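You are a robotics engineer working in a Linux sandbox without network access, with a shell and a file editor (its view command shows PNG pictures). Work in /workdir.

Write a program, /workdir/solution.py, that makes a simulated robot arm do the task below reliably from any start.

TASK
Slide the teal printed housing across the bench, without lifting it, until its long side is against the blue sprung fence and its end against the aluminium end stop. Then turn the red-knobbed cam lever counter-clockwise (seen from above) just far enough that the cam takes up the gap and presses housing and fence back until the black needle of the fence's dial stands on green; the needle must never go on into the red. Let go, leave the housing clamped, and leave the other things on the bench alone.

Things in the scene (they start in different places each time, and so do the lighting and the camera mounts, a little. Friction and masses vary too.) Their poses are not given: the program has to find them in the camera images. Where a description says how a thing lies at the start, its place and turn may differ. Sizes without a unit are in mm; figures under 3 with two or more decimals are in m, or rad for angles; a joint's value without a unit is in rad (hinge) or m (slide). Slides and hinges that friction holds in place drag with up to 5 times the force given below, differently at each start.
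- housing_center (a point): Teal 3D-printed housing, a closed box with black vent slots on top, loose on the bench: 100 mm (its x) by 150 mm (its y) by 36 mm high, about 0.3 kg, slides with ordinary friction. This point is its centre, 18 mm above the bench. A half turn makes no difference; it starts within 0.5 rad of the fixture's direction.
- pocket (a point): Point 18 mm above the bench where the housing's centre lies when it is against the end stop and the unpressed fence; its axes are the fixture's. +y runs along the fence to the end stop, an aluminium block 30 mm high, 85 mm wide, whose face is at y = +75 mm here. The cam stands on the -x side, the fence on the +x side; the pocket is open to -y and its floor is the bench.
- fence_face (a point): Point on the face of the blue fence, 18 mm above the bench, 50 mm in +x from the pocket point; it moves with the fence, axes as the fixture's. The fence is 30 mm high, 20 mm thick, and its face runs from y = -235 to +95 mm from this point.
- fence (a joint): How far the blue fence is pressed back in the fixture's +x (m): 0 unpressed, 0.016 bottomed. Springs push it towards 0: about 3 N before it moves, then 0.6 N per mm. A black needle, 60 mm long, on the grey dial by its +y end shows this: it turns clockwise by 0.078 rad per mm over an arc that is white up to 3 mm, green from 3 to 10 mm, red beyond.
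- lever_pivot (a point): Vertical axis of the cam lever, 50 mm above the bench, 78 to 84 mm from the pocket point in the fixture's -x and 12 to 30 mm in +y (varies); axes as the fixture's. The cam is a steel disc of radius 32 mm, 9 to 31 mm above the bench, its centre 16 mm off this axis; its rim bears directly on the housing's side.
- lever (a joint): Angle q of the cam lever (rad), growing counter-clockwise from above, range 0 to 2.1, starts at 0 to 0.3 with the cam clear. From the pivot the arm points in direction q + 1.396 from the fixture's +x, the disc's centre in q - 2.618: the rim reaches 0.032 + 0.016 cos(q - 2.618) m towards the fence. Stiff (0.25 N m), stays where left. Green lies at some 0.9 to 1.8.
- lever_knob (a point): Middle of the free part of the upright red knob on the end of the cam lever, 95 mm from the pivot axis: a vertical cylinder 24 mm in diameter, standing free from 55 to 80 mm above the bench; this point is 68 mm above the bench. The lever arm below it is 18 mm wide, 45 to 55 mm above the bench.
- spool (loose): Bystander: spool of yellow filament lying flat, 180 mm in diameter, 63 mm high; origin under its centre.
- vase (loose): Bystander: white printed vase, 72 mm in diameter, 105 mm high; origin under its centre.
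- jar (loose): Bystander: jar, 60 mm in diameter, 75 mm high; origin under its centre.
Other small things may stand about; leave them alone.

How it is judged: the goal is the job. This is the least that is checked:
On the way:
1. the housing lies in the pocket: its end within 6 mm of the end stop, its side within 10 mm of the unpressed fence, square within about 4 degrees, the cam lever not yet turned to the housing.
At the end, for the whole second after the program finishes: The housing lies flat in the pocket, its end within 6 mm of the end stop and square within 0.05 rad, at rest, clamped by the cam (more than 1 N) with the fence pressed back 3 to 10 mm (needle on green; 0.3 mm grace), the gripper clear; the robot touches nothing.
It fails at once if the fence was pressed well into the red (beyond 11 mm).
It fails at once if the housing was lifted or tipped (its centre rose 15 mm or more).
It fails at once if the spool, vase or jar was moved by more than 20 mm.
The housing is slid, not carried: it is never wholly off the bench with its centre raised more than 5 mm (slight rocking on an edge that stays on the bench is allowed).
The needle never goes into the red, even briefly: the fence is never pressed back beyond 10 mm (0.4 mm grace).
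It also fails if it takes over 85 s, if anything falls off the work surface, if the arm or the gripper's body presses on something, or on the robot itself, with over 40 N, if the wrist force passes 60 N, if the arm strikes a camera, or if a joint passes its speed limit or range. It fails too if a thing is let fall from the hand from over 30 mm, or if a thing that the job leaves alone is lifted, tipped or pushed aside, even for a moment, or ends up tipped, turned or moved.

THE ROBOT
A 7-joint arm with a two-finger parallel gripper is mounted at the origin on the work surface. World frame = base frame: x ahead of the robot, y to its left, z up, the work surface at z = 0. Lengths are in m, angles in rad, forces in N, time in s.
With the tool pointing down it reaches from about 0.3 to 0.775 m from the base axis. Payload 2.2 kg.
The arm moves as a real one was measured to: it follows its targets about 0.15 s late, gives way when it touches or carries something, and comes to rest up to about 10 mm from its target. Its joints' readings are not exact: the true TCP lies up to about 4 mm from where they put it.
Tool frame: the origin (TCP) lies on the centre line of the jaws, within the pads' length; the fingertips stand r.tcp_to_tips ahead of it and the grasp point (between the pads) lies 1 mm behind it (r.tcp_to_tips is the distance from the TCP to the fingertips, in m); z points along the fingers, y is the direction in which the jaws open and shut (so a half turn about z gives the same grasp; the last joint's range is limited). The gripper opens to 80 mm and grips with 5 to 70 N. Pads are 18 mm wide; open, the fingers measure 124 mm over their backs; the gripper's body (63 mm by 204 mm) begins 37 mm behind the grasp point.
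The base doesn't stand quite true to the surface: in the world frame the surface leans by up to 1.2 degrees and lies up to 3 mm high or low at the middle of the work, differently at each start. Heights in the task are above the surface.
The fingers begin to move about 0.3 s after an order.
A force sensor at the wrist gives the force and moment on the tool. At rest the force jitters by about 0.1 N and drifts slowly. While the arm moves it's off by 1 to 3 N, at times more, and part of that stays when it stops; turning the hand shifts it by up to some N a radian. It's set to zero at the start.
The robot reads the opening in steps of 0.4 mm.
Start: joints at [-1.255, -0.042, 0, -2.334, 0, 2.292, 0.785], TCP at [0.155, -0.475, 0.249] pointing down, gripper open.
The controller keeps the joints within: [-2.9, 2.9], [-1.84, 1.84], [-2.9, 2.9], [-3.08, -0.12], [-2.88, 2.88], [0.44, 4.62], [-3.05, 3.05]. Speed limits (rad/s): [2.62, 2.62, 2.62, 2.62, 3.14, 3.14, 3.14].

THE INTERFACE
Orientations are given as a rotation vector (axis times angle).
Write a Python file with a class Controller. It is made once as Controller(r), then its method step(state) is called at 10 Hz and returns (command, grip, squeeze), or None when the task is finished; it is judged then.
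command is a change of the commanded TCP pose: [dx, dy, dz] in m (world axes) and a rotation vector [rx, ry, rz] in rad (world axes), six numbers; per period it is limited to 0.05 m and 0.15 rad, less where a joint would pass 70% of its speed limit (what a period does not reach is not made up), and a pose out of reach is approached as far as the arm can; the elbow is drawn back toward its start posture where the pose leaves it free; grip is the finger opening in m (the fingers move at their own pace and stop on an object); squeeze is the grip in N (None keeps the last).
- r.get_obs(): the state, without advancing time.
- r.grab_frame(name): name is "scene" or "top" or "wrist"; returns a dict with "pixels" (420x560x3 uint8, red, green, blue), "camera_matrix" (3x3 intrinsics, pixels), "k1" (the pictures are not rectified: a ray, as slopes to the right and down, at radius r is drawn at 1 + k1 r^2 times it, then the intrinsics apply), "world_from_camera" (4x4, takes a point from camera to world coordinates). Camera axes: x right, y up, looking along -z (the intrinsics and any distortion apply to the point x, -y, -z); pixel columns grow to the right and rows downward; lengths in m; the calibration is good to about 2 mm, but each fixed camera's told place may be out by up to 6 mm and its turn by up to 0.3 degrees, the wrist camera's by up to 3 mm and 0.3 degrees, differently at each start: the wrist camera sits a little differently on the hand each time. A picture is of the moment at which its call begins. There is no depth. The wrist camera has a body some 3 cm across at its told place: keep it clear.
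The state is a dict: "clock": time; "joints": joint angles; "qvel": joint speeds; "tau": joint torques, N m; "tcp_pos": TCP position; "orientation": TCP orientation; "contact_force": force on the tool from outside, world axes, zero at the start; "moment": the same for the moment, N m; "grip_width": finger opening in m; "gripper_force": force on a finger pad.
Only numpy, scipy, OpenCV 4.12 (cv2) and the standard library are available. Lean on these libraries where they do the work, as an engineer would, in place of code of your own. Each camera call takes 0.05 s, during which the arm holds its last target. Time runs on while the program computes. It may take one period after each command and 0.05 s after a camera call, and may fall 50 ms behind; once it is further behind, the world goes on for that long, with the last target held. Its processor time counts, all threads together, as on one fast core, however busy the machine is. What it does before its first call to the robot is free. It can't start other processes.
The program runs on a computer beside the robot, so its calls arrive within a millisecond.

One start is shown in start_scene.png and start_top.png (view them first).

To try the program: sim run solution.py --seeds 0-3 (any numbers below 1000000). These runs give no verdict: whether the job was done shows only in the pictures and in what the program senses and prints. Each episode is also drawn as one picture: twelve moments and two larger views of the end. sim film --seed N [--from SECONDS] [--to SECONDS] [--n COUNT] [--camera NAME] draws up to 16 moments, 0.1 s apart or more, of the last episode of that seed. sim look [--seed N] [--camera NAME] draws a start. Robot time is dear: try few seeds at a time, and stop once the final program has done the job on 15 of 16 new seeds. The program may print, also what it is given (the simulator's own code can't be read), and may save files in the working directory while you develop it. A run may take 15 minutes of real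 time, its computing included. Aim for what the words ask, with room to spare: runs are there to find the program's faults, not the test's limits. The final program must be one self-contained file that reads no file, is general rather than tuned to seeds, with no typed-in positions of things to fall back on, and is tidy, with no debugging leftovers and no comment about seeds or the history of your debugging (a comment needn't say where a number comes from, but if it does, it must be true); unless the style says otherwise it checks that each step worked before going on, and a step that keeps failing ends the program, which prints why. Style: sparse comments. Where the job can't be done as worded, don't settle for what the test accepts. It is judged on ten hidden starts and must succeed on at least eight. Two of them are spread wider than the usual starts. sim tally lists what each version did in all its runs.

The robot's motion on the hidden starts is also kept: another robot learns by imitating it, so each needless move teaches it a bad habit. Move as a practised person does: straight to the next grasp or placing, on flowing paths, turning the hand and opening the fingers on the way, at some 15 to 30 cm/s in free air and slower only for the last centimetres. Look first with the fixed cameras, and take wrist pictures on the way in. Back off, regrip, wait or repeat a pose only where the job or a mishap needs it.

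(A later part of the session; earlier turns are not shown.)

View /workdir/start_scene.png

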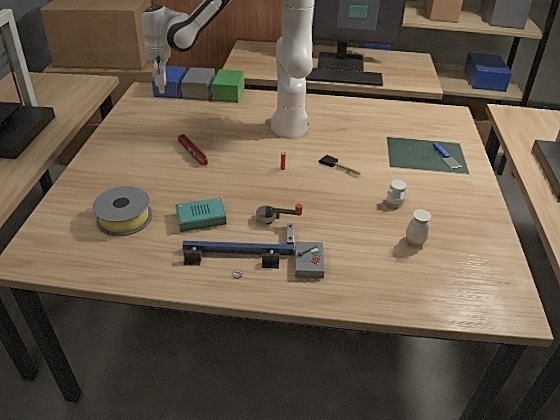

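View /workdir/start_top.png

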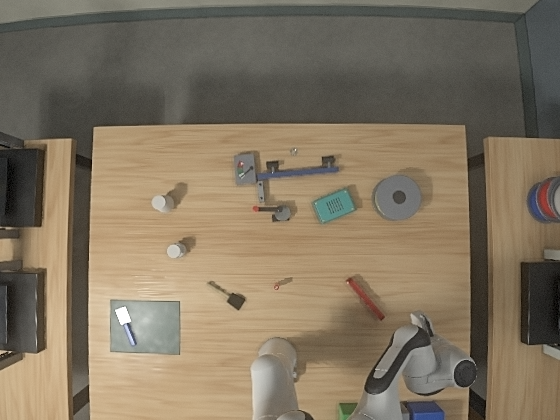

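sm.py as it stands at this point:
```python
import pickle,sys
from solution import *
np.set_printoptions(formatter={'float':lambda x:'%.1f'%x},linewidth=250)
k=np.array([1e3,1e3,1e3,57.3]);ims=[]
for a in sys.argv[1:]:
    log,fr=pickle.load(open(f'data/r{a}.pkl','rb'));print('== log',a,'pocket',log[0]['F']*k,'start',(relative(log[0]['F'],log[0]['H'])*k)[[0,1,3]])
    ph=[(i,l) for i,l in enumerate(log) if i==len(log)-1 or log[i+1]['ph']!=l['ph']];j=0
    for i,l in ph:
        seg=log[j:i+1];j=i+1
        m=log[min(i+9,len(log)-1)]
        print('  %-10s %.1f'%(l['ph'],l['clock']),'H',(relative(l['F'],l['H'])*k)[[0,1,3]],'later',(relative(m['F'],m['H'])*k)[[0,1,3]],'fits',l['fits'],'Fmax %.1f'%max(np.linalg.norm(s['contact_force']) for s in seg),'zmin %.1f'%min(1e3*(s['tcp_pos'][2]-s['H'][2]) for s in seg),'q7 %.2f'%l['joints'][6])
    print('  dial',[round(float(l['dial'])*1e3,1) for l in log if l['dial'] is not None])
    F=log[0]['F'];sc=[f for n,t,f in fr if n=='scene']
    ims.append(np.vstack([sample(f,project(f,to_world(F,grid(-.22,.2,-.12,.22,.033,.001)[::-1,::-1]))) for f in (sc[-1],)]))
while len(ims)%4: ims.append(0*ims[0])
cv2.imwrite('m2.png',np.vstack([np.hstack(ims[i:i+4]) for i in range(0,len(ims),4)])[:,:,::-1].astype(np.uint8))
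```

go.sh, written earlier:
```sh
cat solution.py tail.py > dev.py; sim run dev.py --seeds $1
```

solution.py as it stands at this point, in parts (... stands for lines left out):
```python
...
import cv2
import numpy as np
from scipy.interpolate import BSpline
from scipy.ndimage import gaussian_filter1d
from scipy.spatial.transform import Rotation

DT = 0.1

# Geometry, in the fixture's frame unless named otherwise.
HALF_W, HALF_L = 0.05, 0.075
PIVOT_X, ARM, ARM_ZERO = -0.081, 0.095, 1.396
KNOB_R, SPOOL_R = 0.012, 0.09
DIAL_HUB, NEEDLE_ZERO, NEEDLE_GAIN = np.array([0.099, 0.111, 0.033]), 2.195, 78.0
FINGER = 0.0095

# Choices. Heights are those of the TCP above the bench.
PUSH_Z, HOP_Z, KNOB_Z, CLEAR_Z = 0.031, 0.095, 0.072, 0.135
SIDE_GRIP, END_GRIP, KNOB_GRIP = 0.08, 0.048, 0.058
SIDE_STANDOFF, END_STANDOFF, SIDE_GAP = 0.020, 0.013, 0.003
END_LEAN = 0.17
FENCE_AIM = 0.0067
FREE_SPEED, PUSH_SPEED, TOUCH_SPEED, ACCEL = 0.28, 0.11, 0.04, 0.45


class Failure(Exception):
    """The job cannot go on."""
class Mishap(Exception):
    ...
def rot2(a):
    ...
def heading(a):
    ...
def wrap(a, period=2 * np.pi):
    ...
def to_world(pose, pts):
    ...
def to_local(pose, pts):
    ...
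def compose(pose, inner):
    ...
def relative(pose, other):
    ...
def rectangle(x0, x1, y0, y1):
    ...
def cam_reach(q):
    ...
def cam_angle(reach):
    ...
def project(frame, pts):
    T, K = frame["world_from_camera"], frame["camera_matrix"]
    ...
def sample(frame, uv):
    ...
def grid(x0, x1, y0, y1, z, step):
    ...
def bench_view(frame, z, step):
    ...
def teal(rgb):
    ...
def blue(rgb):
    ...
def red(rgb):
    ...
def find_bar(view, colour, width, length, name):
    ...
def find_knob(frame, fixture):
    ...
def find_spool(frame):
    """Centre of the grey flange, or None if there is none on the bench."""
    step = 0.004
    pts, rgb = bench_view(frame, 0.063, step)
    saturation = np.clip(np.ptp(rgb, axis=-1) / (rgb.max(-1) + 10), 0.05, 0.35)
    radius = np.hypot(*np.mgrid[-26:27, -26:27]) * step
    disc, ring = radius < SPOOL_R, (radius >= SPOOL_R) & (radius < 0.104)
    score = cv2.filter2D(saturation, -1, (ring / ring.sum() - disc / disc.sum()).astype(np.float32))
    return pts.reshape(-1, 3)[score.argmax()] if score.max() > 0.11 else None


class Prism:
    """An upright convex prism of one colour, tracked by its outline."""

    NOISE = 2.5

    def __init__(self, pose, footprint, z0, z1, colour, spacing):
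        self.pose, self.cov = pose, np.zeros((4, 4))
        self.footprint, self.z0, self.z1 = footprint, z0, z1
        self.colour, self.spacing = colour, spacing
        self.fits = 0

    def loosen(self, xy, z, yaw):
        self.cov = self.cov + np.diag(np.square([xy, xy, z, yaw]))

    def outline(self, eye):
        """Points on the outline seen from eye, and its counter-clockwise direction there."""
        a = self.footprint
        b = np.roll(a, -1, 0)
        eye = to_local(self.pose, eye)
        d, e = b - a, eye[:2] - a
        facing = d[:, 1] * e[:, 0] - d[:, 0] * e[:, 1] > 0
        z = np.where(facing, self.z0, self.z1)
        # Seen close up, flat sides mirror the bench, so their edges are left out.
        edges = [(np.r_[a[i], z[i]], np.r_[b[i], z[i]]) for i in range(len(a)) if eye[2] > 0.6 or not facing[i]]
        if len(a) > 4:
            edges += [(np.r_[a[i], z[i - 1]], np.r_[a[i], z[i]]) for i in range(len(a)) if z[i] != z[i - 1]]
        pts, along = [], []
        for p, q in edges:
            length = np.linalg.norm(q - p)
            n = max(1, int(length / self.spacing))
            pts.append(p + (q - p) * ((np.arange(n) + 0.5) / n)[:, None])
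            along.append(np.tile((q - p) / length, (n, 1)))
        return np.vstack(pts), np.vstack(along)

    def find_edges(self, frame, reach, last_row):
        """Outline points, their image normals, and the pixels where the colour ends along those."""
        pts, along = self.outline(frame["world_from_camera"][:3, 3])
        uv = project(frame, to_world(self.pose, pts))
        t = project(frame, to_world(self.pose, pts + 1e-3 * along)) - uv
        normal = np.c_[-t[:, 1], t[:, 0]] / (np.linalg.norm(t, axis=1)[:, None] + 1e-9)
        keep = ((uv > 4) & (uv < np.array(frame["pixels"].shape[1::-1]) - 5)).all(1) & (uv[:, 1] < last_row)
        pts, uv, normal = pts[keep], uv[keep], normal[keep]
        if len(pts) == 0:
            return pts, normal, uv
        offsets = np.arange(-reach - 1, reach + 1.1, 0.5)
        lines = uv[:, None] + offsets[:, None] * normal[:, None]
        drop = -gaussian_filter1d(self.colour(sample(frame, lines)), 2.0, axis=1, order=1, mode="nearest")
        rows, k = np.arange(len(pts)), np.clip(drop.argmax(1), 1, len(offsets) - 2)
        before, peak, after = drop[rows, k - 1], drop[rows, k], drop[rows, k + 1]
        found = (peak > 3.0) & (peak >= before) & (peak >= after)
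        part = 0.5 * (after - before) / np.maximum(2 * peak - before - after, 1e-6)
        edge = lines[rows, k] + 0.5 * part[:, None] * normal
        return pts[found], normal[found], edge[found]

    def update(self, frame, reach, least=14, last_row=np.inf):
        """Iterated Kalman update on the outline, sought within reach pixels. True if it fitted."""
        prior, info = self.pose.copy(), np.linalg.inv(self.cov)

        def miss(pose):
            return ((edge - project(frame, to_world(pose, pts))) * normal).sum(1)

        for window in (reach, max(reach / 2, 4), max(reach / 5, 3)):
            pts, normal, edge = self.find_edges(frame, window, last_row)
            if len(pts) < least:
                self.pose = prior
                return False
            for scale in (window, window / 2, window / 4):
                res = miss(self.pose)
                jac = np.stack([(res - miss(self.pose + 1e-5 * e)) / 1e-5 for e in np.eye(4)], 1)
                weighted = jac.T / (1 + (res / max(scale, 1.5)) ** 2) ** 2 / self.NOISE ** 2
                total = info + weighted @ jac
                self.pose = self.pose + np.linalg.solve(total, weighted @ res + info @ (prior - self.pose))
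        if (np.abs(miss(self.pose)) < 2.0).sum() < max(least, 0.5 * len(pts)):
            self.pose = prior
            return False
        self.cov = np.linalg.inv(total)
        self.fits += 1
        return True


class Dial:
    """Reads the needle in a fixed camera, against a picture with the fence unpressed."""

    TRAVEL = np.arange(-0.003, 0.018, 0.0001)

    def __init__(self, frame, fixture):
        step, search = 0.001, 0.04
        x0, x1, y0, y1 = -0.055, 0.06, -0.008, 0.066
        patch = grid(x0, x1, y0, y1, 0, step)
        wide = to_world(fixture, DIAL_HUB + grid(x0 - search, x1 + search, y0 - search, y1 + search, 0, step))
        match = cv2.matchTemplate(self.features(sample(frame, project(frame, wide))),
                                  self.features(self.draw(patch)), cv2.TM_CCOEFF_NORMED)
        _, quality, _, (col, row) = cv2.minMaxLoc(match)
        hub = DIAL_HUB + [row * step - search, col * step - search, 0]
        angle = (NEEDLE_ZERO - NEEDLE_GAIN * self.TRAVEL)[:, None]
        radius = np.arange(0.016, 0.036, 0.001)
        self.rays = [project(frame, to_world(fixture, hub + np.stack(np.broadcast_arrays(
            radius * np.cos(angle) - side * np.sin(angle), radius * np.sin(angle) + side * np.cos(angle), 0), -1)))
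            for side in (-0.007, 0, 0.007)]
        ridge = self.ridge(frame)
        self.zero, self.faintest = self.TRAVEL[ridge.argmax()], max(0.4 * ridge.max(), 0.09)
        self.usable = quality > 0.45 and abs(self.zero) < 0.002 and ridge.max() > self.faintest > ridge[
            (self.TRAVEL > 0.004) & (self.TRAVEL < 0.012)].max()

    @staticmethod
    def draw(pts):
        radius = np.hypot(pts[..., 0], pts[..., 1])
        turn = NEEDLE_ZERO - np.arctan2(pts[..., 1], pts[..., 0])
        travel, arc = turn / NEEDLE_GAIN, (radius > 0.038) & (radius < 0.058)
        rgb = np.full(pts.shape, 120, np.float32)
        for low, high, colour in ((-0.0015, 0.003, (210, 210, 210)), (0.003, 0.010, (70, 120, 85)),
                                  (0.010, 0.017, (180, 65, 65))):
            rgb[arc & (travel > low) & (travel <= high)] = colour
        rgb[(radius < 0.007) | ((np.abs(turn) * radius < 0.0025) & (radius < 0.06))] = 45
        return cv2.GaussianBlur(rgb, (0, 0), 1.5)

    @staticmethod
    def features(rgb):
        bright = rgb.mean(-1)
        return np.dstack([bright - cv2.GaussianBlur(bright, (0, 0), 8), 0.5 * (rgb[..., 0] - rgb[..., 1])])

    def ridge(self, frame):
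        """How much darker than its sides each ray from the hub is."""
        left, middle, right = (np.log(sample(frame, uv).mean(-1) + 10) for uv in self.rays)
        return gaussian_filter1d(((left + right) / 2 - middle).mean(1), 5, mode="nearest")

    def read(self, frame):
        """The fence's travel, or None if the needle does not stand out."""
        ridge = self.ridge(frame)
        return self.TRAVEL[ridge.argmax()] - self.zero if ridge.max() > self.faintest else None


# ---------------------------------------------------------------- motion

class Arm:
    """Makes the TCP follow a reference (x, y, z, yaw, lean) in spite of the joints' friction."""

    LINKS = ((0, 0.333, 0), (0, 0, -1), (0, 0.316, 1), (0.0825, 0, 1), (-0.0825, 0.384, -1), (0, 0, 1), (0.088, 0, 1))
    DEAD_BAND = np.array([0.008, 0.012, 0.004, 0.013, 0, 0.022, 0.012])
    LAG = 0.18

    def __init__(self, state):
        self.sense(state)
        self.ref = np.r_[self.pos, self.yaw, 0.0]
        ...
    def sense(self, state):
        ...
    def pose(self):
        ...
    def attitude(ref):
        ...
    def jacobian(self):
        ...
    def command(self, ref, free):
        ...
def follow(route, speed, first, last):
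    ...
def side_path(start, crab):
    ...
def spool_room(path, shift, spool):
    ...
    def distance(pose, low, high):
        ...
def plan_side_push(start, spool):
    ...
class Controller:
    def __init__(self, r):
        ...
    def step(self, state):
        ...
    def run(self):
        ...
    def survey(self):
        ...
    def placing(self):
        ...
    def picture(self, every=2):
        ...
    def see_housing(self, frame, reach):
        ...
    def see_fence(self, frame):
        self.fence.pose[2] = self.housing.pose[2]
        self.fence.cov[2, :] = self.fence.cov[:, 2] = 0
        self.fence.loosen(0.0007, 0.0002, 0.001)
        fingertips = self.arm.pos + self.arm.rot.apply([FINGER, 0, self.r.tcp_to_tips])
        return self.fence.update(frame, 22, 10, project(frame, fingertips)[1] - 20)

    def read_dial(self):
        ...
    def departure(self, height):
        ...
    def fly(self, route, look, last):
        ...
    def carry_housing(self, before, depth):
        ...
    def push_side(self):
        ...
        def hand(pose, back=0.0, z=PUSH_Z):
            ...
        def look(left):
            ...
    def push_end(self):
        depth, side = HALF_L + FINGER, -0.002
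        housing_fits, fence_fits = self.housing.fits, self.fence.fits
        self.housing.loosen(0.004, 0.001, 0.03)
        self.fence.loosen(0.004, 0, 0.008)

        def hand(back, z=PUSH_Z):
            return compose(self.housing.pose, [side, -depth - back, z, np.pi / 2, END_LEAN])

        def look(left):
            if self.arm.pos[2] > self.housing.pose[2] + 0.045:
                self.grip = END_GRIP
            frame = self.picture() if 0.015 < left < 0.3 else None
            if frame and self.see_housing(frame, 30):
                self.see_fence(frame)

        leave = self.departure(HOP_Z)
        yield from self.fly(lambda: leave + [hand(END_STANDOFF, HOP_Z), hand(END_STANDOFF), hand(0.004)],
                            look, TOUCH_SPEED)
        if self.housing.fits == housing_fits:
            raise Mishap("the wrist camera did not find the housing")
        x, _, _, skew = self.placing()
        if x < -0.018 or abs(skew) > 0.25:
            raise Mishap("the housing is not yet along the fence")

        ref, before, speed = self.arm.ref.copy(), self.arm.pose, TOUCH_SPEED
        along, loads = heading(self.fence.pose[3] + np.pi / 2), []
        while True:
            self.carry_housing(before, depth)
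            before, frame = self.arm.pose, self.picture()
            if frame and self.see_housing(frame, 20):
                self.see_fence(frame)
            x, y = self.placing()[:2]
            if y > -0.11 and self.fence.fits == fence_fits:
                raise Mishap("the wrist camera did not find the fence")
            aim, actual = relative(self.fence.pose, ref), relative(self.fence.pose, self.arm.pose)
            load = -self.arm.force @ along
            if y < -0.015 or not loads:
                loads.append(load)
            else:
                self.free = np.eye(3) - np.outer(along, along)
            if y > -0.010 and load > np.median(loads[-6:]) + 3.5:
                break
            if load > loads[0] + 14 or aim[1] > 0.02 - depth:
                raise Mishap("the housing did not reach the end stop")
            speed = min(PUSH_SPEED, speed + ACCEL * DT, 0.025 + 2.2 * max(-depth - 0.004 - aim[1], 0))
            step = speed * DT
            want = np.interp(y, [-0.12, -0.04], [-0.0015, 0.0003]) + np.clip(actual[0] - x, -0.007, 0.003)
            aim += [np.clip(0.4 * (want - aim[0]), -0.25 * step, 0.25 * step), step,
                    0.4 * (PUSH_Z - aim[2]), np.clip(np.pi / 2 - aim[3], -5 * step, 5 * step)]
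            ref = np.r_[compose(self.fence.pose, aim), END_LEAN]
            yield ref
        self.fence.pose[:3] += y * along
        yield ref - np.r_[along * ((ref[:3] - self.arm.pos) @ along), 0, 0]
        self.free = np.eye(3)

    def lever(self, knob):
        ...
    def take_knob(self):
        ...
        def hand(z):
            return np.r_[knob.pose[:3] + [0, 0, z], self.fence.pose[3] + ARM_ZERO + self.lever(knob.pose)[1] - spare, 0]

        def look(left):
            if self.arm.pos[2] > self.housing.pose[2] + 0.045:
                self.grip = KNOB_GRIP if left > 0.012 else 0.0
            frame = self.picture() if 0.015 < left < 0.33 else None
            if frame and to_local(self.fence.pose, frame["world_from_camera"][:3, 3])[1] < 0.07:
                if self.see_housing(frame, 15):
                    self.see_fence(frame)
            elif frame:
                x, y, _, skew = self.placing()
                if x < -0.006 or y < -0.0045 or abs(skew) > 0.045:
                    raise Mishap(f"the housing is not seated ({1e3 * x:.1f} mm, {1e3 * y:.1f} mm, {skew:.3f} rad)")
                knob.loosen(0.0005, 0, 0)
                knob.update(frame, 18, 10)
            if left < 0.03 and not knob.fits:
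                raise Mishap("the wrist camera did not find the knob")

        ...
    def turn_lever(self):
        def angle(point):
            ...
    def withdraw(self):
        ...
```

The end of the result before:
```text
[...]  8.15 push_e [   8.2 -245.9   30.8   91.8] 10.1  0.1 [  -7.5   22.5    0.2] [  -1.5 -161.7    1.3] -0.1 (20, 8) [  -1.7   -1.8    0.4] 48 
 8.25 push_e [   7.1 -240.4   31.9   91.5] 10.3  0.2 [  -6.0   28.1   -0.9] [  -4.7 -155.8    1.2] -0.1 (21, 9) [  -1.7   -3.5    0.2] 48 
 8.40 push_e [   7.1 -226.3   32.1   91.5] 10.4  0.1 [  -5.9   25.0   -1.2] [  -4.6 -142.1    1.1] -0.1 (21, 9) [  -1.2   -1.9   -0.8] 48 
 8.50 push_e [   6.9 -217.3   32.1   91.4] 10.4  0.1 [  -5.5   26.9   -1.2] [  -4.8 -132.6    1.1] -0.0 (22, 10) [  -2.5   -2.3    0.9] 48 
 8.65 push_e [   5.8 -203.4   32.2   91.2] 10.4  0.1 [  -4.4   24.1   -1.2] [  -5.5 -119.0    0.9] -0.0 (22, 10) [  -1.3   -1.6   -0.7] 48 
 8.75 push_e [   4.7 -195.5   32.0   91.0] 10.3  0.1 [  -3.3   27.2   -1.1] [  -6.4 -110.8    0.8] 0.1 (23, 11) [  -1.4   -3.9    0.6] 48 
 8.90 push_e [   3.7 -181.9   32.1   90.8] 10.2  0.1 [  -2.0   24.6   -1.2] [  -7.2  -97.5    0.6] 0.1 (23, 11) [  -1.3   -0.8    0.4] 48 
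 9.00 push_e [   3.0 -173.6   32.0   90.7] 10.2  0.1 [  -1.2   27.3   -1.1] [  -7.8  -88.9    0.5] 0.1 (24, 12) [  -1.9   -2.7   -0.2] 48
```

```bash
cd /workdir; python3 - <<'E'
s=open('solution.py').read()
def R(a,b):
    global s
    assert a in s,a
    s=s.replace(a,b)
R("[0.008, 0.012, 0.004, 0.013, 0, 0.022, 0.012]","[0, 0.011, 0, 0.012, 0, 0.022, 0.012]")
R("0.08, 0.048, 0.058","0.08, 0.042, 0.058")
R("depth, side = HALF_L + FINGER, -0.002","depth, side = HALF_L + FINGER, -0.005")
R("speed + ACCEL * DT, 0.025 + 2.2","speed + 0.3 * ACCEL * DT, 0.025 + 2.2")
R("ref, before, speed = self.arm.ref.copy(), self.arm.pose, TOUCH_SPEED","ref, before, speed = self.arm.ref.copy(), self.arm.pose, 0.5 * TOUCH_SPEED")
R("""            want = np.interp(y, [-0.12, -0.04], [-0.0015, 0.0003]) + np.clip(actual[0] - x, -0.007, 0.003)
""","""            # Steer the housing up to the fence, but keep the finger off it.
            want = min(actual[0] + np.interp(y, [-0.14, -0.06], [-0.0015, 0.0005]) - x, 0.011)
""")
R("x < -0.006 or y < -0.0045","x < -0.008 or y < -0.004")
open('solution.py','w').write(s)
E
sh go.sh 31; sh go.sh 3; python3 sm.py 15 16; python3 pl.py 15 1 2.2 17 | cut -c1-150
```

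```text
seed 31: ran (19.15 s)
  peaks (forces smoothed over 0.04 s; joint_speed as a share of its limit): {'wrist_N': 7.88, 'joint_speed': 0.35}
  printed:
    Clamped: fence pressed back 5.9 mm.
    log 15
seed 31 drawn, picture: /workdir/pics/film_16_31.png
1 run
seed 3: ran (19.7 s, 0.05 s of it while the program computed)
  peaks (forces smoothed over 0.04 s; joint_speed as a share of its limit): {'wrist_N': 17.59, 'joint_speed': 0.38}
  printed:
    Clamped: fence pressed back 6.2 mm.
    log 16
seed 3 drawn, picture: /workdir/pics/film_17_3.png
1 run
== log 15 pocket [602.3 -72.6 0.0 -0.8] start [-46.9 -226.4 27.9]
  push_side  4.9 H [-9.9 -197.9 2.1] later [-5.0 -197.7 -0.7] fits (11, 1) Fmax 3.7 zmin 29.2 q7 0.35
  push_end   11.1 H [-1.6 0.0 -0.2] later [-0.9 0.9 -0.1] fits (33, 19) Fmax 7.3 zmin 23.7 q7 -0.77
  take_knob  13.8 H [-1.1 1.0 -0.0] later [-1.1 1.0 -0.0] fits (37, 23) Fmax 7.0 zmin 31.2 q7 -0.70
  turn_lever 16.3 H [-1.1 1.0 -0.0] later [-1.1 1.0 -0.0] fits (37, 23) Fmax 7.2 zmin 72.2 q7 -1.97
  withdraw   17.7 H [-1.1 1.0 -0.0] later [-1.1 1.0 -0.0] fits (37, 23) Fmax 6.3 zmin 72.1 q7 -2.02
  -          17.8 H [-1.1 1.0 -0.0] later [-1.1 1.0 -0.0] fits (37, 23) Fmax 2.6 zmin 128.5 q7 -2.03
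  dial [-0.4, -0.3, -0.4, -0.5, -0.5, -0.1, 1.3, 2.7, 3.6, 4.1, 4.5, 5.4, 5.7, 5.9]
== log 16 pocket [654.9 19.9 0.0 1.8] start [-60.5 -242.0 0.7]
  push_side  4.2 H [-13.5 -227.8 0.5] later [-3.2 -225.6 -0.0] fits (7, 1) Fmax 3.3 zmin 30.0 q7 0.49
  push_end   10.7 H [-1.5 0.0 -0.1] later [-0.9 0.9 -0.0] fits (29, 15) Fmax 6.1 zmin 25.2 q7 -0.69
  take_knob  13.6 H [-1.1 0.8 0.1] later [-1.1 0.8 0.1] fits (33, 19) Fmax 7.5 zmin 29.5 q7 -0.67
  turn_lever 16.8 H [-1.1 0.8 0.1] later [-1.1 0.8 0.1] fits (33, 19) Fmax 15.5 zmin 72.2 q7 -2.09
  withdraw   18.2 H [-1.1 0.8 0.1] later [-1.1 0.8 0.1] fits (33, 19) Fmax 17.1 zmin 70.9 q7 -2.10
  -          18.3 H [-1.1 0.8 0.1] later [-1.1 0.8 0.1] fits (33, 19) Fmax 0.8 zmin 129.8 q7 -2.11
  dial [-0.1, 0.0, 0.0, -0.1, 0.0, 0.1, 0.1, 0.0, -0.1, 1.4, 2.4, 3.4, 4.0, 4.6, 4.9, 5.2, 5.6, 6.0, 6.2]
t phase tcp(fixture) yaw,lean | ref-tcp | housing | fits | force(fix) | grip dial
 2.25 push_s [-156.9 -265.1  130.3   16.4] -0.7 -0.3 [  32.6   11.6  -40.3] [ -46.9 -226.4   28.1] -2.4 (2, 1) [  -2.0    0.9   -0.7] 80 
 2.35 push_s [-138.7 -255.8  120.2   20.3] -0.7 -0.3 [  22.7    6.8  -48.5] [ -46.9 -226.4   27.9] -2.0 (3, 1) [  -1.5    0.1    1.7] 80 
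 2.50 push_s [-121.8 -248.3   99.8   25.5] -0.7 -0.2 [  -0.1   -3.9  -42.0] [ -46.9 -226.4   27.9] -2.0 (3, 1) [  -0.7    0.9   -0.2] 80 
 2.60 push_s [-117.4 -247.2   84.0   27.0] -0.7  0.1 [  -3.1   -4.2  -37.7] [ -46.9 -226.4   27.8] -1.5 (4, 1) [  -1.0    0.6   -0.1] 80 
 2.75 push_s [-122.2 -252.2   60.1   27.3] -0.7  0.4 [   4.3    2.1  -21.5] [ -46.9 -226.4   27.8] -1.5 (4, 1) [  -0.4   -0.6   -0.7] 80 
 2.85 push_s [-125.8 -252.9   48.3   27.5] -0.5  0.8 [  11.3    4.6  -15.2] [ -46.9 -226.4   27.8] -1.5 (4, 1) [  -2.1   -1.0   -0.8] 80 
 2.95 push_s [-124.2 -250.5   39.5   27.8] -0.5  0.8 [  14.0    4.5   -8.5] [ -46.9 -226.4   27.8] -1.5 (4, 1) [  -1.2   -0.4   -1.6] 80 
 3.05 push_s [-118.1 -248.9   35.2   28.4] -0.5  0.4 [   8.5    3.2   -4.2] [ -46.9 -226.4   27.8] -1.5 (4, 1) [  -1.5   -0.0   -1.5] 80 
 3.15 push_s [-111.5 -247.8   33.5   28.8] -0.4 -0.0 [   7.5    6.8   -2.5] [ -46.9 -226.4   27.8] -1.5 (4, 1) [  -1.2    0.4   -0.5] 80 
 3.25 push_s [-107.3 -247.1   33.0   29.0] -0.2 -0.3 [   6.6   12.5   -2.0] [ -46.7 -226.5   27.6] -1.3 (5, 1) [  -1.2   -0.4    0.4] 80 
 3.40 push_s [-103.8 -244.8   32.6   28.4]  0.1 -0.6 [   6.6   16.3   -1.6] [ -46.3 -226.3   27.5] -1.3 (5, 1) [  -2.6   -1.5    0.7] 80 
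 3.50 push_s [-102.4 -242.1   32.1   27.1]  0.3 -0.7 [   8.8   19.4   -1.1] [ -44.0 -224.1   26.5] -1.2 (6, 1) [  -2.8   -1.9    1.0] 80 
 3.65 push_s [ -97.8 -233.9   31.4   24.3]  0.4 -0.7 [   8.0   16.8   -0.4] [ -39.4 -219.6   24.1] -1.2 (6, 1) [  -2.6   -1.6    0.9] 80 
 3.75 push_s [ -94.7 -228.4   31.0   22.3]  0.4 -0.6 [   8.9   16.7   -0.0] [ -34.9 -215.7   21.8] -0.9 (7, 1) [  -1.8   -0.2    2.2] 80 
 3.90 push_s [ -90.2 -220.1   30.5   18.9]  0.3 -0.5 [   8.3   13.6    0.5] [ -30.5 -211.6   18.9] -0.9 (7, 1) [  -1.6    0.2    0.6] 80 
 4.00 push_s [ -87.9 -215.9   30.4   16.7]  0.3 -0.5 [  10.2   14.4    0.6] [ -27.0 -209.2   16.4] -0.7 (8, 1) [  -2.5   -0.6    2.6] 80 
 4.15 push_s [ -83.2 -209.1   30.7   13.3]  0.2 -0.5 [   9.5   12.1    0.3] [ -22.7 -206.5   13.4] -0.7 (8, 1) [  -1.8    0.0   -1.0] 80 
 4.25 push_s [ -80.6 -204.9   30.8   11.0]  0.2 -0.4 [  10.2   11.3    0.2] [ -19.4 -204.1   10.8] -0.4 (9, 1) [  -1.7   -0.5   -0.4] 80 
 4.40 push_s [ -77.0 -198.0   30.9    7.6]  0.3 -0.3 [   9.2    6.9    0.1] [ -16.5 -201.4    8.0] -0.4 (9, 1) [  -1.4   -0.5   -0.3] 80 
 4.50 push_s [ -75.2 -194.7   30.8    5.8]  0.4 -0.2 [   9.5    5.5    0.2] [ -14.1 -199.4    5.7] -0.2 (10, 1) [  -2.2   -0.8    0.9] 80 
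 4.65 push_s [ -72.2 -190.9   30.7    3.3]  0.5 -0.1 [   8.1    3.2    0.3] [ -11.9 -198.4    3.7] -0.2 (10, 1) [  -1.8   -1.0    1.4] 80 
 4.75 push_s [ -70.6 -189.3   30.6    2.1]  0.6 -0.1 [   7.4    2.5    0.4] [  -9.9 -197.9    2.1] -0.1 (11, 1) [  -2.7   -0.1    1.1] 80 
 4.90 push_s [ -67.8 -187.4   30.7    0.6]  0.5 -0.0 [   4.6    0.6    0.3] [  -9.9 -197.9    2.1] -0.1 (11, 1) [  -2.5    0.8    2.0] 80 
 5.00 push_e [ -66.5 -186.7   30.7   -0.1]  0.5 -0.0 [  -1.1   -0.1    1.0] [  -6.2 -197.6   -0.1] -0.1 (11, 1) [  -2.7    0.8    1.5] 80 
 5.10 push_e [ -65.5 -186.4   30.7   -0.4]  0.4 -0.0 [  -8.8   -0.4    6.8] [  -6.2 -197.6   -0.1] -0.1 (11, 1) [  -2.4    0.7    1.4] 80 
 5.20 push_e [ -65.7 -186.7   30.5   -0.6]  0.4  0.0 [ -12.6   -0.1   19.8] [  -6.2 -197.6   -0.1] -0.1 (11, 1) [  -1.1    0.2   -0.7] 80 
 5.30 push_e [ -66.1 -188.0   31.1   -0.7]  0.4 -0.1 [ -12.9    1.0   37.1] [  -6.2 -197.6   -0.1] -0.1 (11, 1) [  -1.2    0.1   -1.3] 80 
 5.40 push_e [ -65.6 -190.2   37.0   -0.8]  0.0 -0.4 [  -9.8   -2.5   44.8] [  -6.2 -197.6   -0.1] -0.1 (11, 1) [  -0.8   -0.9   -0.5] 80 
 5.50 push_e [ -65.5 -191.5   51.1   -0.6] -0.5 -0.7 [  -4.5   -9.9   37.8] [  -6.2 -197.6   -0.1] -0.1 (11, 1) [  -0.9   -0.1   -0.4] 80 
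 5.60 push_e [ -66.3 -192.4   68.0    1.5] -0.2 -0.7 [   2.1  -18.2   22.9] [  -4.9 -197.8   -0.6] 0.3 (12, 1) [  -2.3    1.6    0.5] 80 
 5.75 push_e [ -64.0 -200.4   92.7    7.8]  0.1 -0.8 [   5.8  -19.6    0.5] [  -4.9 -197.8   -0.6] 0.3 (12, 1) [  -0.2   -0.3    2.9] 80 
 5.85 push_e [ -63.9 -205.9   97.7   13.1]  1.0 -0.7 [  11.5  -23.4   -2.8] [  -5.0 -197.7   -0.7] -0.2 (13, 1) [  -2.2    0.2    0.8] 78 
 6.00 push_e [ -60.7 -215.2   96.8   22.1]  2.3 -0.5 [  14.1  -23.4   -1.8] [  -5.0 -197.7   -0.7] -0.2 (13, 1) [  -1.4   -1.0    0.7] 64 
 6.10 push_e [ -56.7 -221.8   95.3   28.1]  3.0 -0.4 [  15.9  -26.2   -0.3] [  -4.5 -197.4   -0.8] -0.3 (14, 1) [  -0.8    1.4   -1.2] 54 
 6.25 push_e [ -48.8 -233.6   94.6   37.5]  4.0 -0.4 [  14.1  -23.5   -0.4] [  -4.5 -197.4   -0.8] -0.3 (14, 1) [   0.7   -1.0   -0.6] 43 
 6.35 push_e [ -45.1 -242.1   94.2   43.6]  4.7 -0.4 [  15.7  -25.7   -1.5] [  -4.8 -198.3   -0.8] -0.4 (15, 2) [  -0.9   -0.6   -0.9] 42 
 6.50 push_e [ -37.7 -253.7   93.6   53.1]  5.8 -0.3 [  14.4  -23.1   -3.8] [  -4.8 -198.3   -0.8] -0.4 (15, 2) [  -1.5   -0.1   -1.7] 42 
 6.60 push_e [ -33.8 -260.9   92.6   59.1]  6.4 -0.2 [  15.8  -24.9   -7.4] [  -5.0 -198.4   -0.8] -0.6 (16, 3) [  -2.9   -0.6    0.3] 42 
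 6.75 push_e [ -26.6 -272.4   90.5   68.6]  7.5  0.1 [  12.9  -19.6  -12.7] [  -5.0 -198.4   -0.8] -0.6 (16, 3) [  -1.3    0.7   -0.9] 42 
 6.85 push_e [ -22.0 -279.8   88.9   74.4]  8.2  0.2 [  10.5  -16.4  -22.1] [  -5.1 -198.4   -0.8] -0.8 (17, 4) [  -1.7   -0.5    0.1] 42 
 7.00 push_e [ -14.2 -289.6   82.1   82.2]  9.0 -0.0 [   2.8   -6.1  -28.0] [  -5.1 -198.4   -0.8] -0.8 (17, 4) [  -2.6   -0.1    0.0] 42 
 7.10 push_e [ -11.6 -293.8   74.0   85.6]  9.3 -0.1 [  -0.0   -1.6  -29.8] [  -5.2 -198.5   -0.9] -0.6 (18, 5) [  -1.3   -0.8    0.5] 42 
 7.25 push_e [  -9.4 -293.8   56.5   88.4]  9.1 -0.1 [  -2.3    0.9  -19.6] [  -5.2 -198.5   -0.9] -0.6 (18, 5) [  -1.5   -0.0    0.3] 42 
 7.35 push_e [  -8.5 -293.2   47.2   88.8]  8.9 -0.3 [  -3.1    3.5  -15.2] [  -5.2 -198.5   -0.9] -0.6 (18, 5) [  -1.3    0.1    0.1] 42 
 7.45 push_e [  -8.6 -292.7   39.5   88.9]  8.8 -0.5 [  -3.0    5.9   -8.5] [  -5.2 -198.5   -0.9] -0.6 (18, 5) [  -1.2   -0.4    0.2] 42 
 7.55 push_e [  -9.9 -291.4   32.4   89.0]  8.9 -0.4 [  -1.6    7.9   -1.7] [  -5.5 -198.6   -1.1] -0.1 (19, 6) [  -1.1   -0.8   -0.2] 42 
 7.70 push_e [ -11.2 -286.5   24.3   89.7]  9.0  0.3 [   0.9    7.7    6.5] [  -5.5 -198.6   -1.1] -0.1 (19, 6) [  -1.8   -0.8   -1.0] 42 
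 7.80 push_e [  -9.9 -284.9   23.7   90.0]  9.3  0.2 [   1.1   12.2    7.1] [  -5.0 -198.1   -0.6] 0.1 (20, 6) [  -1.4   -2.1   -0.4] 42 
 7.95 push_e [  -6.1 -282.3   26.0   90.5]  9.7 -0.0 [  -0.9   17.0    4.9] [  -4.6 -197.8   -0.5] 0.1 (20, 6) [  -1.5   -2.1   -0.1] 42 
 8.05 push_e [  -3.7 -279.2   29.0   90.8] 10.0 -0.1 [  -1.3   23.0    2.0] [  -3.4 -193.5    0.5] 0.0 (21, 7) [  -1.6   -1.8    0.6] 42 
 8.20 push_e [  -1.0 -270.8   32.5   91.5] 10.3 -0.0 [  -2.2   24.8   -1.5] [  -1.9 -186.2    1.1] 0.0 (21, 7) [  -2.1   -3.1    0.4] 42 
 8.30 push_e [  -0.3 -263.6   33.2   91.6] 10.4  0.1 [  -0.9   29.1   -2.2] [  -3.3 -178.9    1.4] 0.0 (22, 8) [  -3.2   -2.4    0.7] 42 
 8.45 push_e [   0.2 -251.0   33.3   91.4] 10.4  0.2 [  -0.5   27.5   -2.3] [  -2.6 -166.5    1.2] 0.0 (22, 8) [  -2.7   -2.7    0.2] 42 
 8.55 push_e [   0.9 -242.6   33.3   91.3] 10.3  0.3 [   0.1   30.1   -2.4] [  -3.5 -158.0    1.2] 0.1 (23, 9) [  -4.0   -3.3    0.2] 42 
 8.70 push_e [   2.0 -227.7   33.2   91.1] 10.2  0.3 [  -0.3   26.2   -2.2] [  -2.1 -143.2    1.0] 0.1 (23, 9) [  -2.9   -3.4    0.2] 42 
 8.80 push_e [   2.5 -219.0   33.1   90.9] 10.2  0.3 [   0.1   28.5   -2.1] [  -2.9 -134.3    0.7] 0.2 (24, 10) [  -3.5   -2.9    0.7] 42 
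 8.95 push_e [   2.7 -205.1   33.1   90.7] 10.2  0.3 [   0.5   25.6   -2.1] [  -2.4 -120.7    0.5] 0.2 (24, 10) [  -2.9   -2.3    1.1] 42 
 9.05 push_e [   2.8 -196.9   32.9   90.6] 10.1  0.3 [   0.9   28.4   -2.0] [  -2.5 -112.1    0.4] 0.2 (25, 11) [  -5.1   -3.7    1.6] 42 
 9.20 push_e [   3.4 -182.6   32.8   90.5] 10.0  0.2 [   0.8   25.1   -1.8] [  -1.8  -98.1    0.3] 0.2 (25, 11) [  -2.1   -1.2    0.2] 42 
 9.30 push_e [   3.8 -174.0   32.5   90.4] 10.0  0.2 [   1.0   27.5   -1.6] [  -2.2  -89.3    0.2] 0.3 (26, 12) [  -2.6   -3.8    2.0] 42 
 9.45 push_e [   4.2 -159.9   32.4   90.3] 10.0  0.2 [   1.2   24.4   -1.5] [  -1.8  -75.5    0.2] 0.3 (26, 12) [  -2.9   -2.6    1.2] 42 
 9.55 push_e [   4.3 -151.7   32.3   90.3] 10.0  0.2 [   1.6   27.2   -1.4] [  -2.0  -66.9    0.1] 0.4 (27, 13) [  -3.1   -3.8    2.2] 42 
 9.70 push_e [   4.7 -137.6   32.2   90.2]  9.9  0.1 [   1.5   23.5   -1.2] [  -1.5  -53.1    0.0] 0.4 (27, 13) [  -4.1   -2.0    0.5] 42 
 9.80 push_e [   5.2 -129.1   31.9   90.2]  9.9  0.1 [   1.5   23.1   -0.9] [  -1.9  -44.2   -0.0] 0.5 (28, 14) [  -3.0   -4.2    1.5] 42 
 9.95 push_e [   5.8 -115.4   31.6   90.2]  9.9  0.1 [   1.3   15.8   -0.7] [  -1.3  -30.9   -0.0] 0.5 (28, 14) [  -3.1   -2.6    1.3] 42 
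10.05 push_e [   6.0 -108.6   31.4   90.1]  9.9  0.1 [   1.6   13.9   -0.5] [  -1.7  -23.7   -0.1] 0.7 (29, 15) [  -3.4   -2.2    2.4] 42 
10.20 push_e [   6.0 -100.6   31.5   90.0]  9.9  0.1 [   1.8    9.8   -0.6] [  -1.6  -16.1   -0.1] 0.7 (29, 15) [  -4.0   -2.2    1.3] 42 
10.30 push_e [   6.1  -97.2   31.5   90.0]  9.9  0.1 [   1.9    9.4   -0.5] [  -1.6  -12.3   -0.2] 0.7 (30, 16) [  -3.6   -2.6    1.9] 42 
10.45 push_e [   6.1  -92.7   31.4   90.0]  9.9  0.1 [   2.0    7.4   -0.5] [  -1.5   -8.2   -0.2] 0.7 (30, 16) [  -2.8   -2.9    2.4] 42 
10.55 push_e [   6.1  -90.6   31.4   90.0]  9.9  0.1 [   2.0    7.8   -0.4] [  -1.6   -5.6   -0.2] 0.8 (31, 17) [  -3.6   -3.2    2.1] 42 
10.70 push_e [   6.3  -87.6   31.3   90.0]  9.8  0.2 [   1.9    7.2   -0.3] [  -1.4   -3.1   -0.2] 0.8 (31, 17) [  -3.4   -3.4    2.0] 42 
10.80 push_e [   6.4  -85.9   31.1   90.0]  9.8  0.2 [   1.8    8.0   -0.2] [  -1.5   -0.9   -0.2] 0.8 (32, 18) [  -3.7   -3.0    2.4] 42 
10.95 push_e [   6.6  -84.0   31.1   90.0]  9.9  0.2 [   1.7    8.6   -0.1] [  -1.4    0.6   -0.2] 0.8 (32, 18) [  -2.6   -4.0    1.2] 42 
11.05 push_e [   6.6  -84.9   31.1   90.0]  9.9  0.2 [   1.7    0.0   -0.1] [  -1.6    0.0   -0.2] 0.8 (33, 19) [  -3.0   -6.6    0.9] 42 
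11.20 take_k [   6.6  -84.9   31.2   90.0] 10.1  0.2 [   1.8   -4.3    0.9] [  -1.6    0.0   -0.2] 0.8 (33, 19) [  -2.5   -6.5   -0.4] 42 
11.30 take_k [   6.5  -85.4   31.2   89.7] 10.0  0.2 [   1.8   -9.5    7.6] [  -1.6    0.0   -0.2] 0.8 (33, 19) [  -2.1   -2.4   -0.1] 42 
11.40 take_k [   6.5  -85.8   31.3   89.5] 10.0  0.1 [   1.8  -13.0   20.4] [  -1.6    0.0   -0.2] 0.8 (33, 19) [  -1.4   -1.1    0.0] 42 
11.50 take_k [   8.9  -88.2   33.4   89.5] 10.0 -0.1 [  -0.3  -12.4   36.1] [  -1.5   -0.2   -0.1] 0.9 (34, 20) [  -0.6   -1.3   -0.6] 42 
11.65 take_k [  12.7  -95.5   44.7   89.7] 10.3 -0.7 [  -4.6   -4.5   47.3] [  -1.5   -0.2   -0.1] 0.9 (34, 20) [  -0.6   -0.6   -0.3] 42 
11.75 take_k [  15.1  -99.0   57.0   89.8] 10.4 -0.9 [ -12.2   11.7   57.6] [  -1.1    0.3   -0.1] 0.7 (35, 21) [  -0.4   -1.0   -0.8] 42 
11.90 take_k [  15.1 -101.2   84.3   89.8] 10.5 -0.6 [ -22.1   36.0   43.6] [  -1.1    0.3   -0.1] 0.7 (35, 21) [  -0.8   -1.5    1.9] 42 
12.00 take_k [  11.7  -96.5  101.4   89.8] 10.1 -0.4 [ -29.5   55.7   33.8] [  -0.9    0.9   -0.1] 0.5 (36, 22) [  -1.1   -2.1    0.7] 42 
12.15 take_k [   1.1  -69.4  122.5   90.6]  8.7  0.1 [ -30.0   53.7   16.5] [  -0.9    0.9   -0.1] 0.5 (36, 22) [  -1.9   -0.3    0.9] 44 
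12.25 take_k [  -8.8  -49.0  129.4   91.1]  7.6  0.4 [ -31.8   58.5   11.1] [  -1.1    1.0   -0.0] 0.6 (37, 23) [  -0.9   -0.8   -0.8] 53 
12.40 take_k [ -24.2  -14.8  134.9   91.5]  6.1  0.7 [ -27.8   49.6    4.8] [  -1.1    1.0   -0.0] 0.6 (37, 23) [  -1.5    0.9   -1.4] 58 
12.50 take_k [ -32.5    3.4  137.8   91.5]  5.3  0.8 [ -30.7   56.2   -2.6] [  -1.1    1.0   -0.0] 0.6 (37, 23) [  -0.8   -1.8   -1.1] 58 
12.65 take_k [ -46.2   35.7  138.2   91.9]  3.8  0.5 [ -25.0   44.4  -10.8] [  -1.1    1.0   -0.0] 0.6 (37, 23) [  -1.3    0.3    0.6] 58 
12.75 take_k [ -55.1   53.7  136.1   92.0]  2.9  0.3 [ -21.9   39.3  -18.7] [  -1.1    1.0   -0.0] 0.6 (37, 23) [  -1.7   -0.1    0.7] 58 
12.90 take_k [ -68.9   81.7  127.3   92.2]  1.7  0.2 [ -11.4   19.0  -20.4] [  -1.1    1.0   -0.0] 0.6 (37, 23) [  -3.6   -0.5   -1.5] 58 
13.00 take_k [ -75.2   91.9  121.3   92.2]  1.2  0.0 [  -7.0   13.1  -23.8] [  -1.1    1.0   -0.0] 0.6 (37, 23) [  -1.0   -0.9    0.1] 58 
13.15 take_k [ -86.7  100.2  108.7   92.0]  0.6  0.4 [   3.2    6.9  -19.6] [  -1.1    1.0   -0.0] 0.6 (37, 23) [  -3.0   -0.3   -0.7] 58 
13.25 take_k [ -90.5  102.4  100.0   91.9]  0.4  0.5 [   6.5    5.9  -17.3] [  -1.1    1.0   -0.0] 0.6 (37, 23) [  -1.6   -1.3   -0.9] 58 
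13.35 take_k [ -92.4  104.2   90.4   91.9]  0.2  0.6 [   8.2    4.5  -12.6] [  -1.1    1.0   -0.0] 0.6 (37, 23) [  -1.7   -1.6   -0.8] 58 
13.45 take_k [ -93.2  105.9   81.4   92.0] -0.0  0.6 [   8.9    3.0   -7.5] [  -1.1    1.0   -0.0] 0.6 (37, 23) [  -0.9   -1.6   -1.1] 58 
13.55 take_k [ -93.0  107.2   74.9   92.0] -0.1  0.4 [   8.7    1.7   -3.5] [  -1.1    1.0   -0.0] 0.6 (37, 23) [  -2.4   -1.0   -0.3] 58 
13.65 take_k [ -90.2  108.2   72.5   92.0] -0.2  0.1 [   5.9    0.7   -1.1] [  -1.1    1.0   -0.0] 0.6 (37, 23) [  -1.3   -0.8   -0.4] 52 
13.75 take_k [ -85.6  109.0   73.2   91.9] -0.3 -0.4 [   1.3   -0.1   -1.7] [  -1.1    1.0   -0.0] 0.6 (37, 23) [  -0.4   -1.3   -0.6] 42 
13.85 take_k [ -81.4  109.6   74.9   91.9] -0.3 -0.8 [  -2.9   -0.7   -3.5] [  -1.1    1.0   -0.0] 0.6 (37, 23) [  -4.5   -0.2   -4.0] 33 
13.95 turn_l [ -81.6  110.0   74.7   91.9] -0.3 -0.7 [  -5.1   -1.2   -3.3] [  -1.1    1.0   -0.0] 0.6 (37, 23) [  -5.0   -2.7    3.0] 23 
14.05 turn_l [ -81.6  110.0   74.7   91.9] -0.3 -0.7 [  -9.8   -1.6   -3.3] [  -1.1    1.0   -0.0] 0.6 (37, 23) [  -5.3   -1.6    3.9] 23 
14.15 turn_l [ -81.6  110.1   74.7   91.9] -0.3 -0.7 [ -16.9   -2.7   -3.3] [  -1.1    1.0   -0.0] 0.6 (37, 23) [  -5.0   -2.4    4.1] 23 
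14.25 turn_l [ -81.8  110.0   74.6   93.0] -0.3 -0.7 [ -25.9   -4.9   -3.2] [  -1.1    1.0   -0.0] 0.6 (37, 23) [  -3.1   -0.8    5.0] 23 
14.35 turn_l [ -84.8  110.2   74.6   95.5] -0.3 -0.6 [ -31.9   -8.2   -3.2] [  -1.1    1.0   -0.0] 0.6 (37, 23) [  -2.1    0.5    4.7] 23 
14.45 turn_l [ -91.9  110.0   74.4   99.8] -0.2 -0.3 [ -33.4  -11.9   -3.0] [  -1.1    1.0   -0.0] 0.6 (37, 23) [  -2.4    0.6    2.5] 23 
14.55 turn_l [-100.9  108.8   74.2  105.0] -0.3 -0.3 [ -32.5  -15.6   -2.8] [  -1.1    1.0   -0.0] 0.6 (37, 23) [  -2.4   -0.6    1.8] 23 
14.65 turn_l [-110.4  106.6   74.0  110.7] -0.3 -0.3 [ -30.7  -19.0   -2.6] [  -1.1    1.0   -0.0] 0.6 (37, 23) [  -1.5    3.1    0.9] 23 -0.4
14.80 turn_l [-123.5  101.8   73.7  118.7] -0.4 -0.4 [ -23.4  -19.4   -2.3] [  -1.1    1.0   -0.0] 0.6 (37, 23) [  -1.6    3.2   -2.9] 23 -0.3
14.95 turn_l [-133.1   96.9   73.4  125.0] -0.4 -0.3 [ -18.3  -19.2   -2.0] [  -1.1    1.0   -0.0] 0.6 (37, 23) [  -2.6    4.2    0.1] 23 -0.4
15.10 turn_l [-140.8   92.0   73.2  130.4] -0.4 -0.3 [ -15.3  -19.8   -1.8] [  -1.1    1.0   -0.0] 0.6 (37, 23) [  -2.5    3.5    0.3] 23 -0.5
15.25 turn_l [-147.1   87.1   73.0  135.1] -0.4 -0.2 [ -13.3  -20.9   -1.6] [  -1.1    1.0   -0.0] 0.6 (37, 23) [  -4.1    3.4   -0.0] 23 -0.5
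15.40 turn_l [-152.8   81.8   72.9  139.7] -0.4 -0.2 [ -11.1  -21.5   -1.5] [  -1.1    1.0   -0.0] 0.6 (37, 23) [  -3.3    4.5    0.2] 23 -0.1
15.55 turn_l [-158.2   75.9   72.7  144.3] -0.5 -0.2 [  -8.1  -20.1   -1.3] [  -1.1    1.0   -0.0] 0.6 (37, 23) [  -3.2    5.4   -0.3] 23 1.3
15.70 turn_l [-163.1   69.8   72.6  148.9] -0.5 -0.2 [  -4.8  -17.3   -1.2] [  -1.1    1.0   -0.0] 0.6 (37, 23) [  -3.9    5.0    1.3] 23 2.7
15.85 turn_l [-166.7   64.4   72.5  152.7] -0.5 -0.2 [  -2.2  -14.4   -1.1] [  -1.1    1.0   -0.0] 0.6 (37, 23) [  -3.9    5.3    0.6] 23 3.6
16.00 turn_l [-169.3   60.1   72.4  155.7] -0.5 -0.1 [  -0.6  -12.4   -1.0] [  -1.1    1.0   -0.0] 0.6 (37, 23) [  -4.5    5.5    0.8] 23 4.1
16.15 turn_l [-171.1   56.7   72.3  157.9] -0.4 -0.2 [   0.5  -11.0   -0.9] [  -1.1    1.0   -0.0] 0.6 (37, 23) [  -4.1    5.2    0.6] 23 4.5
16.30 turn_l [-172.4   53.9   72.2  159.8] -0.3 -0.2 [   1.5   -9.4   -0.8] [  -1.1    1.0   -0.0] 0.6 (37, 23) [  -3.9    4.8    0.7] 23 5.4
16.45 withdr [-173.5   51.5   72.2  161.3] -0.3 -0.2 [   0.0    0.0    0.0] [  -1.1    1.0   -0.0] 0.6 (37, 23) [  -4.0    4.8    0.1] 23 5.7
16.60 withdr [-174.2   50.0   72.2  162.3] -0.2 -0.2 [   0.7    1.5    0.0] [  -1.1    1.0   -0.0] 0.6 (37, 23) [  -2.5    4.0   -0.0] 23 
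16.70 withdr [-174.3   50.2   72.1  162.5] -0.0 -0.2 [   0.8    1.3    0.1] [  -1.1    1.0   -0.0] 0.6 (37, 23) [  -1.4   -1.3    0.1] 23 
16.80 withdr [-174.3   50.1   72.1  162.5]  0.1 -0.3 [   0.8    1.3    0.1] [  -1.1    1.0   -0.0] 0.6 (37, 23) [  -2.3   -0.5    1.4] 23 
16.90 withdr [-173.8   50.1   72.2  162.6]  0.3 -0.2 [   0.3    1.4   -0.0] [  -1.1    1.0   -0.0] 0.6 (37, 23) [  -0.8   -1.5    0.0] 30 
17.00 withdr [-173.6   50.2   72.2  162.7]  0.4 -0.2 [   0.1    1.3    4.5] [  -1.1    1.0   -0.0] 0.6 (37, 23) [  -0.7   -1.1   -0.2] 39
```

```bash
cd /workdir; python3 - <<'E'
s=open('solution.py').read()
def R(a,b):
    global s
    assert a in s,a
    s=s.replace(a,b)
R("""        self.usable = quality > 0.45 and abs(self.zero) < 0.002 and ridge.max() > self.faintest > ridge[
            (self.TRAVEL > 0.004) & (self.TRAVEL < 0.012)].max()
""","""        clutter = ridge[(self.TRAVEL > 0.004) & (self.TRAVEL < 0.012)].max()
        self.usable = quality > 0.45 and abs(self.zero) < 0.002 and ridge.max() > self.faintest > clutter
""")
R("""        if len(a) > 4:
""","""        is_round = len(a) > 4
        if is_round:
""")
R("[-0.0015, 0.0005])","[-0.0015, 0.0])")
R("# Geometry, in the fixture's frame unless named otherwise.","# Sizes, and places in the fixture's own frame.")
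R("FINGER = 0.0095","FINGER = 0.0095  # half a finger's width")
R("self.fence.update(frame, 22, 10, project(","self.fence.update(frame, 22, least=10, last_row=project(")
R("knob.update(frame, 18, 10)","knob.update(frame, 18, least=10)")
R("""            return np.r_[knob.pose[:3] + [0, 0, z], self.fence.pose[3] + ARM_ZERO + self.lever(knob.pose)[1] - spare, 0]
""","""            yaw = self.fence.pose[3] + ARM_ZERO + self.lever(knob.pose)[1] - spare
            return np.r_[knob.pose[:3] + [0, 0, z], yaw, 0]
""")
R("""    LINKS = ((0, 0.333, 0), (0, 0, -1), (0, 0.316, 1), (0.0825, 0, 1), (-0.0825, 0.384, -1), (0, 0, 1), (0.088, 0, 1))
""","""    # Modified Denavit-Hartenberg a, d and twist in quarter turns.
    LINKS = ((0, 0.333, 0), (0, 0, -1), (0, 0.316, 1), (0.0825, 0, 1),
             (-0.0825, 0.384, -1), (0, 0, 1), (0.088, 0, 1))
""")
R("END_LEAN = 0.17","END_LEAN = 0.17  # keeps the gripper's body away from whatever stands behind the housing")
open('solution.py','w').write(s)
E
sim run solution.py --seeds 24; sim run solution.py --seeds 17; sim tally | tail -3
cat > ends.py <<'E'
import sys,glob,cv2,numpy as np
ims=[]
for sd in sys.argv[1:]:
    f=max(glob.glob(f'pics/film_*_{sd}.png'),key=lambda p:int(p.split('_')[1]));a=cv2.imread(f);t=a[675:,600:]
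    b,g,r=np.moveaxis(t.astype(int),-1,0);m=((g-r>40)&(b-r>25)&(g>b-10)).astype(np.uint8)
    n,l,s,c=cv2.connectedComponentsWithStats(m);x,y=c[1+s[1:,4].argmax()].astype(int)
    ims.append(cv2.putText(cv2.resize(t[y-55:y+45,x-60:x+40],None,fx=4,fy=4,interpolation=cv2.INTER_CUBIC),sd,(300,30),0,1,(0,0,255),2))
while len(ims)%4: ims.append(0*ims[0])
cv2.imwrite('m2.png',np.vstack([np.hstack(ims[i:i+4]) for i in range(0,len(ims),4)]))
E
python3 ends.py 24 17 31 3; sim film --seed 24 --from 11.5 --to 18 --n 12 --camera scene
```

View /workdir/m2.png

```text
seed 24: ran (18.9 s)
  peaks (forces smoothed over 0.04 s; joint_speed as a share of its limit): {'wrist_N': 6.79, 'joint_speed': 0.41}
  printed:
    Clamped: fence pressed back 6.9 mm.
seed 24 drawn, picture: /workdir/pics/film_18_24.png
1 run
seed 17: ran (19.3 s)
  peaks (forces smoothed over 0.04 s; joint_speed as a share of its limit): {'wrist_N': 14.11, 'joint_speed': 0.36}
  printed:
    Clamped: fence pressed back 6.2 mm.
seed 17 drawn, picture: /workdir/pics/film_19_17.png
1 run
version 5, dev.py: 2 runs, on seeds 3,31; peak wrist force 8 N, highest fall 0 mm, largest shift of a thing to be left alone 0 mm
version 6, dev.py: 2 runs, on seeds 3,31; peak wrist force 18 N, highest fall 0 mm, largest shift of a thing to be left alone 0 mm
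version 7, solution.py as it stands: 2 runs, on seeds 17,24; peak wrist force 14 N, highest fall 0 mm, largest shift of a thing to be left alone 0 mm
picture: /workdir/pics/part_0_24.png
```

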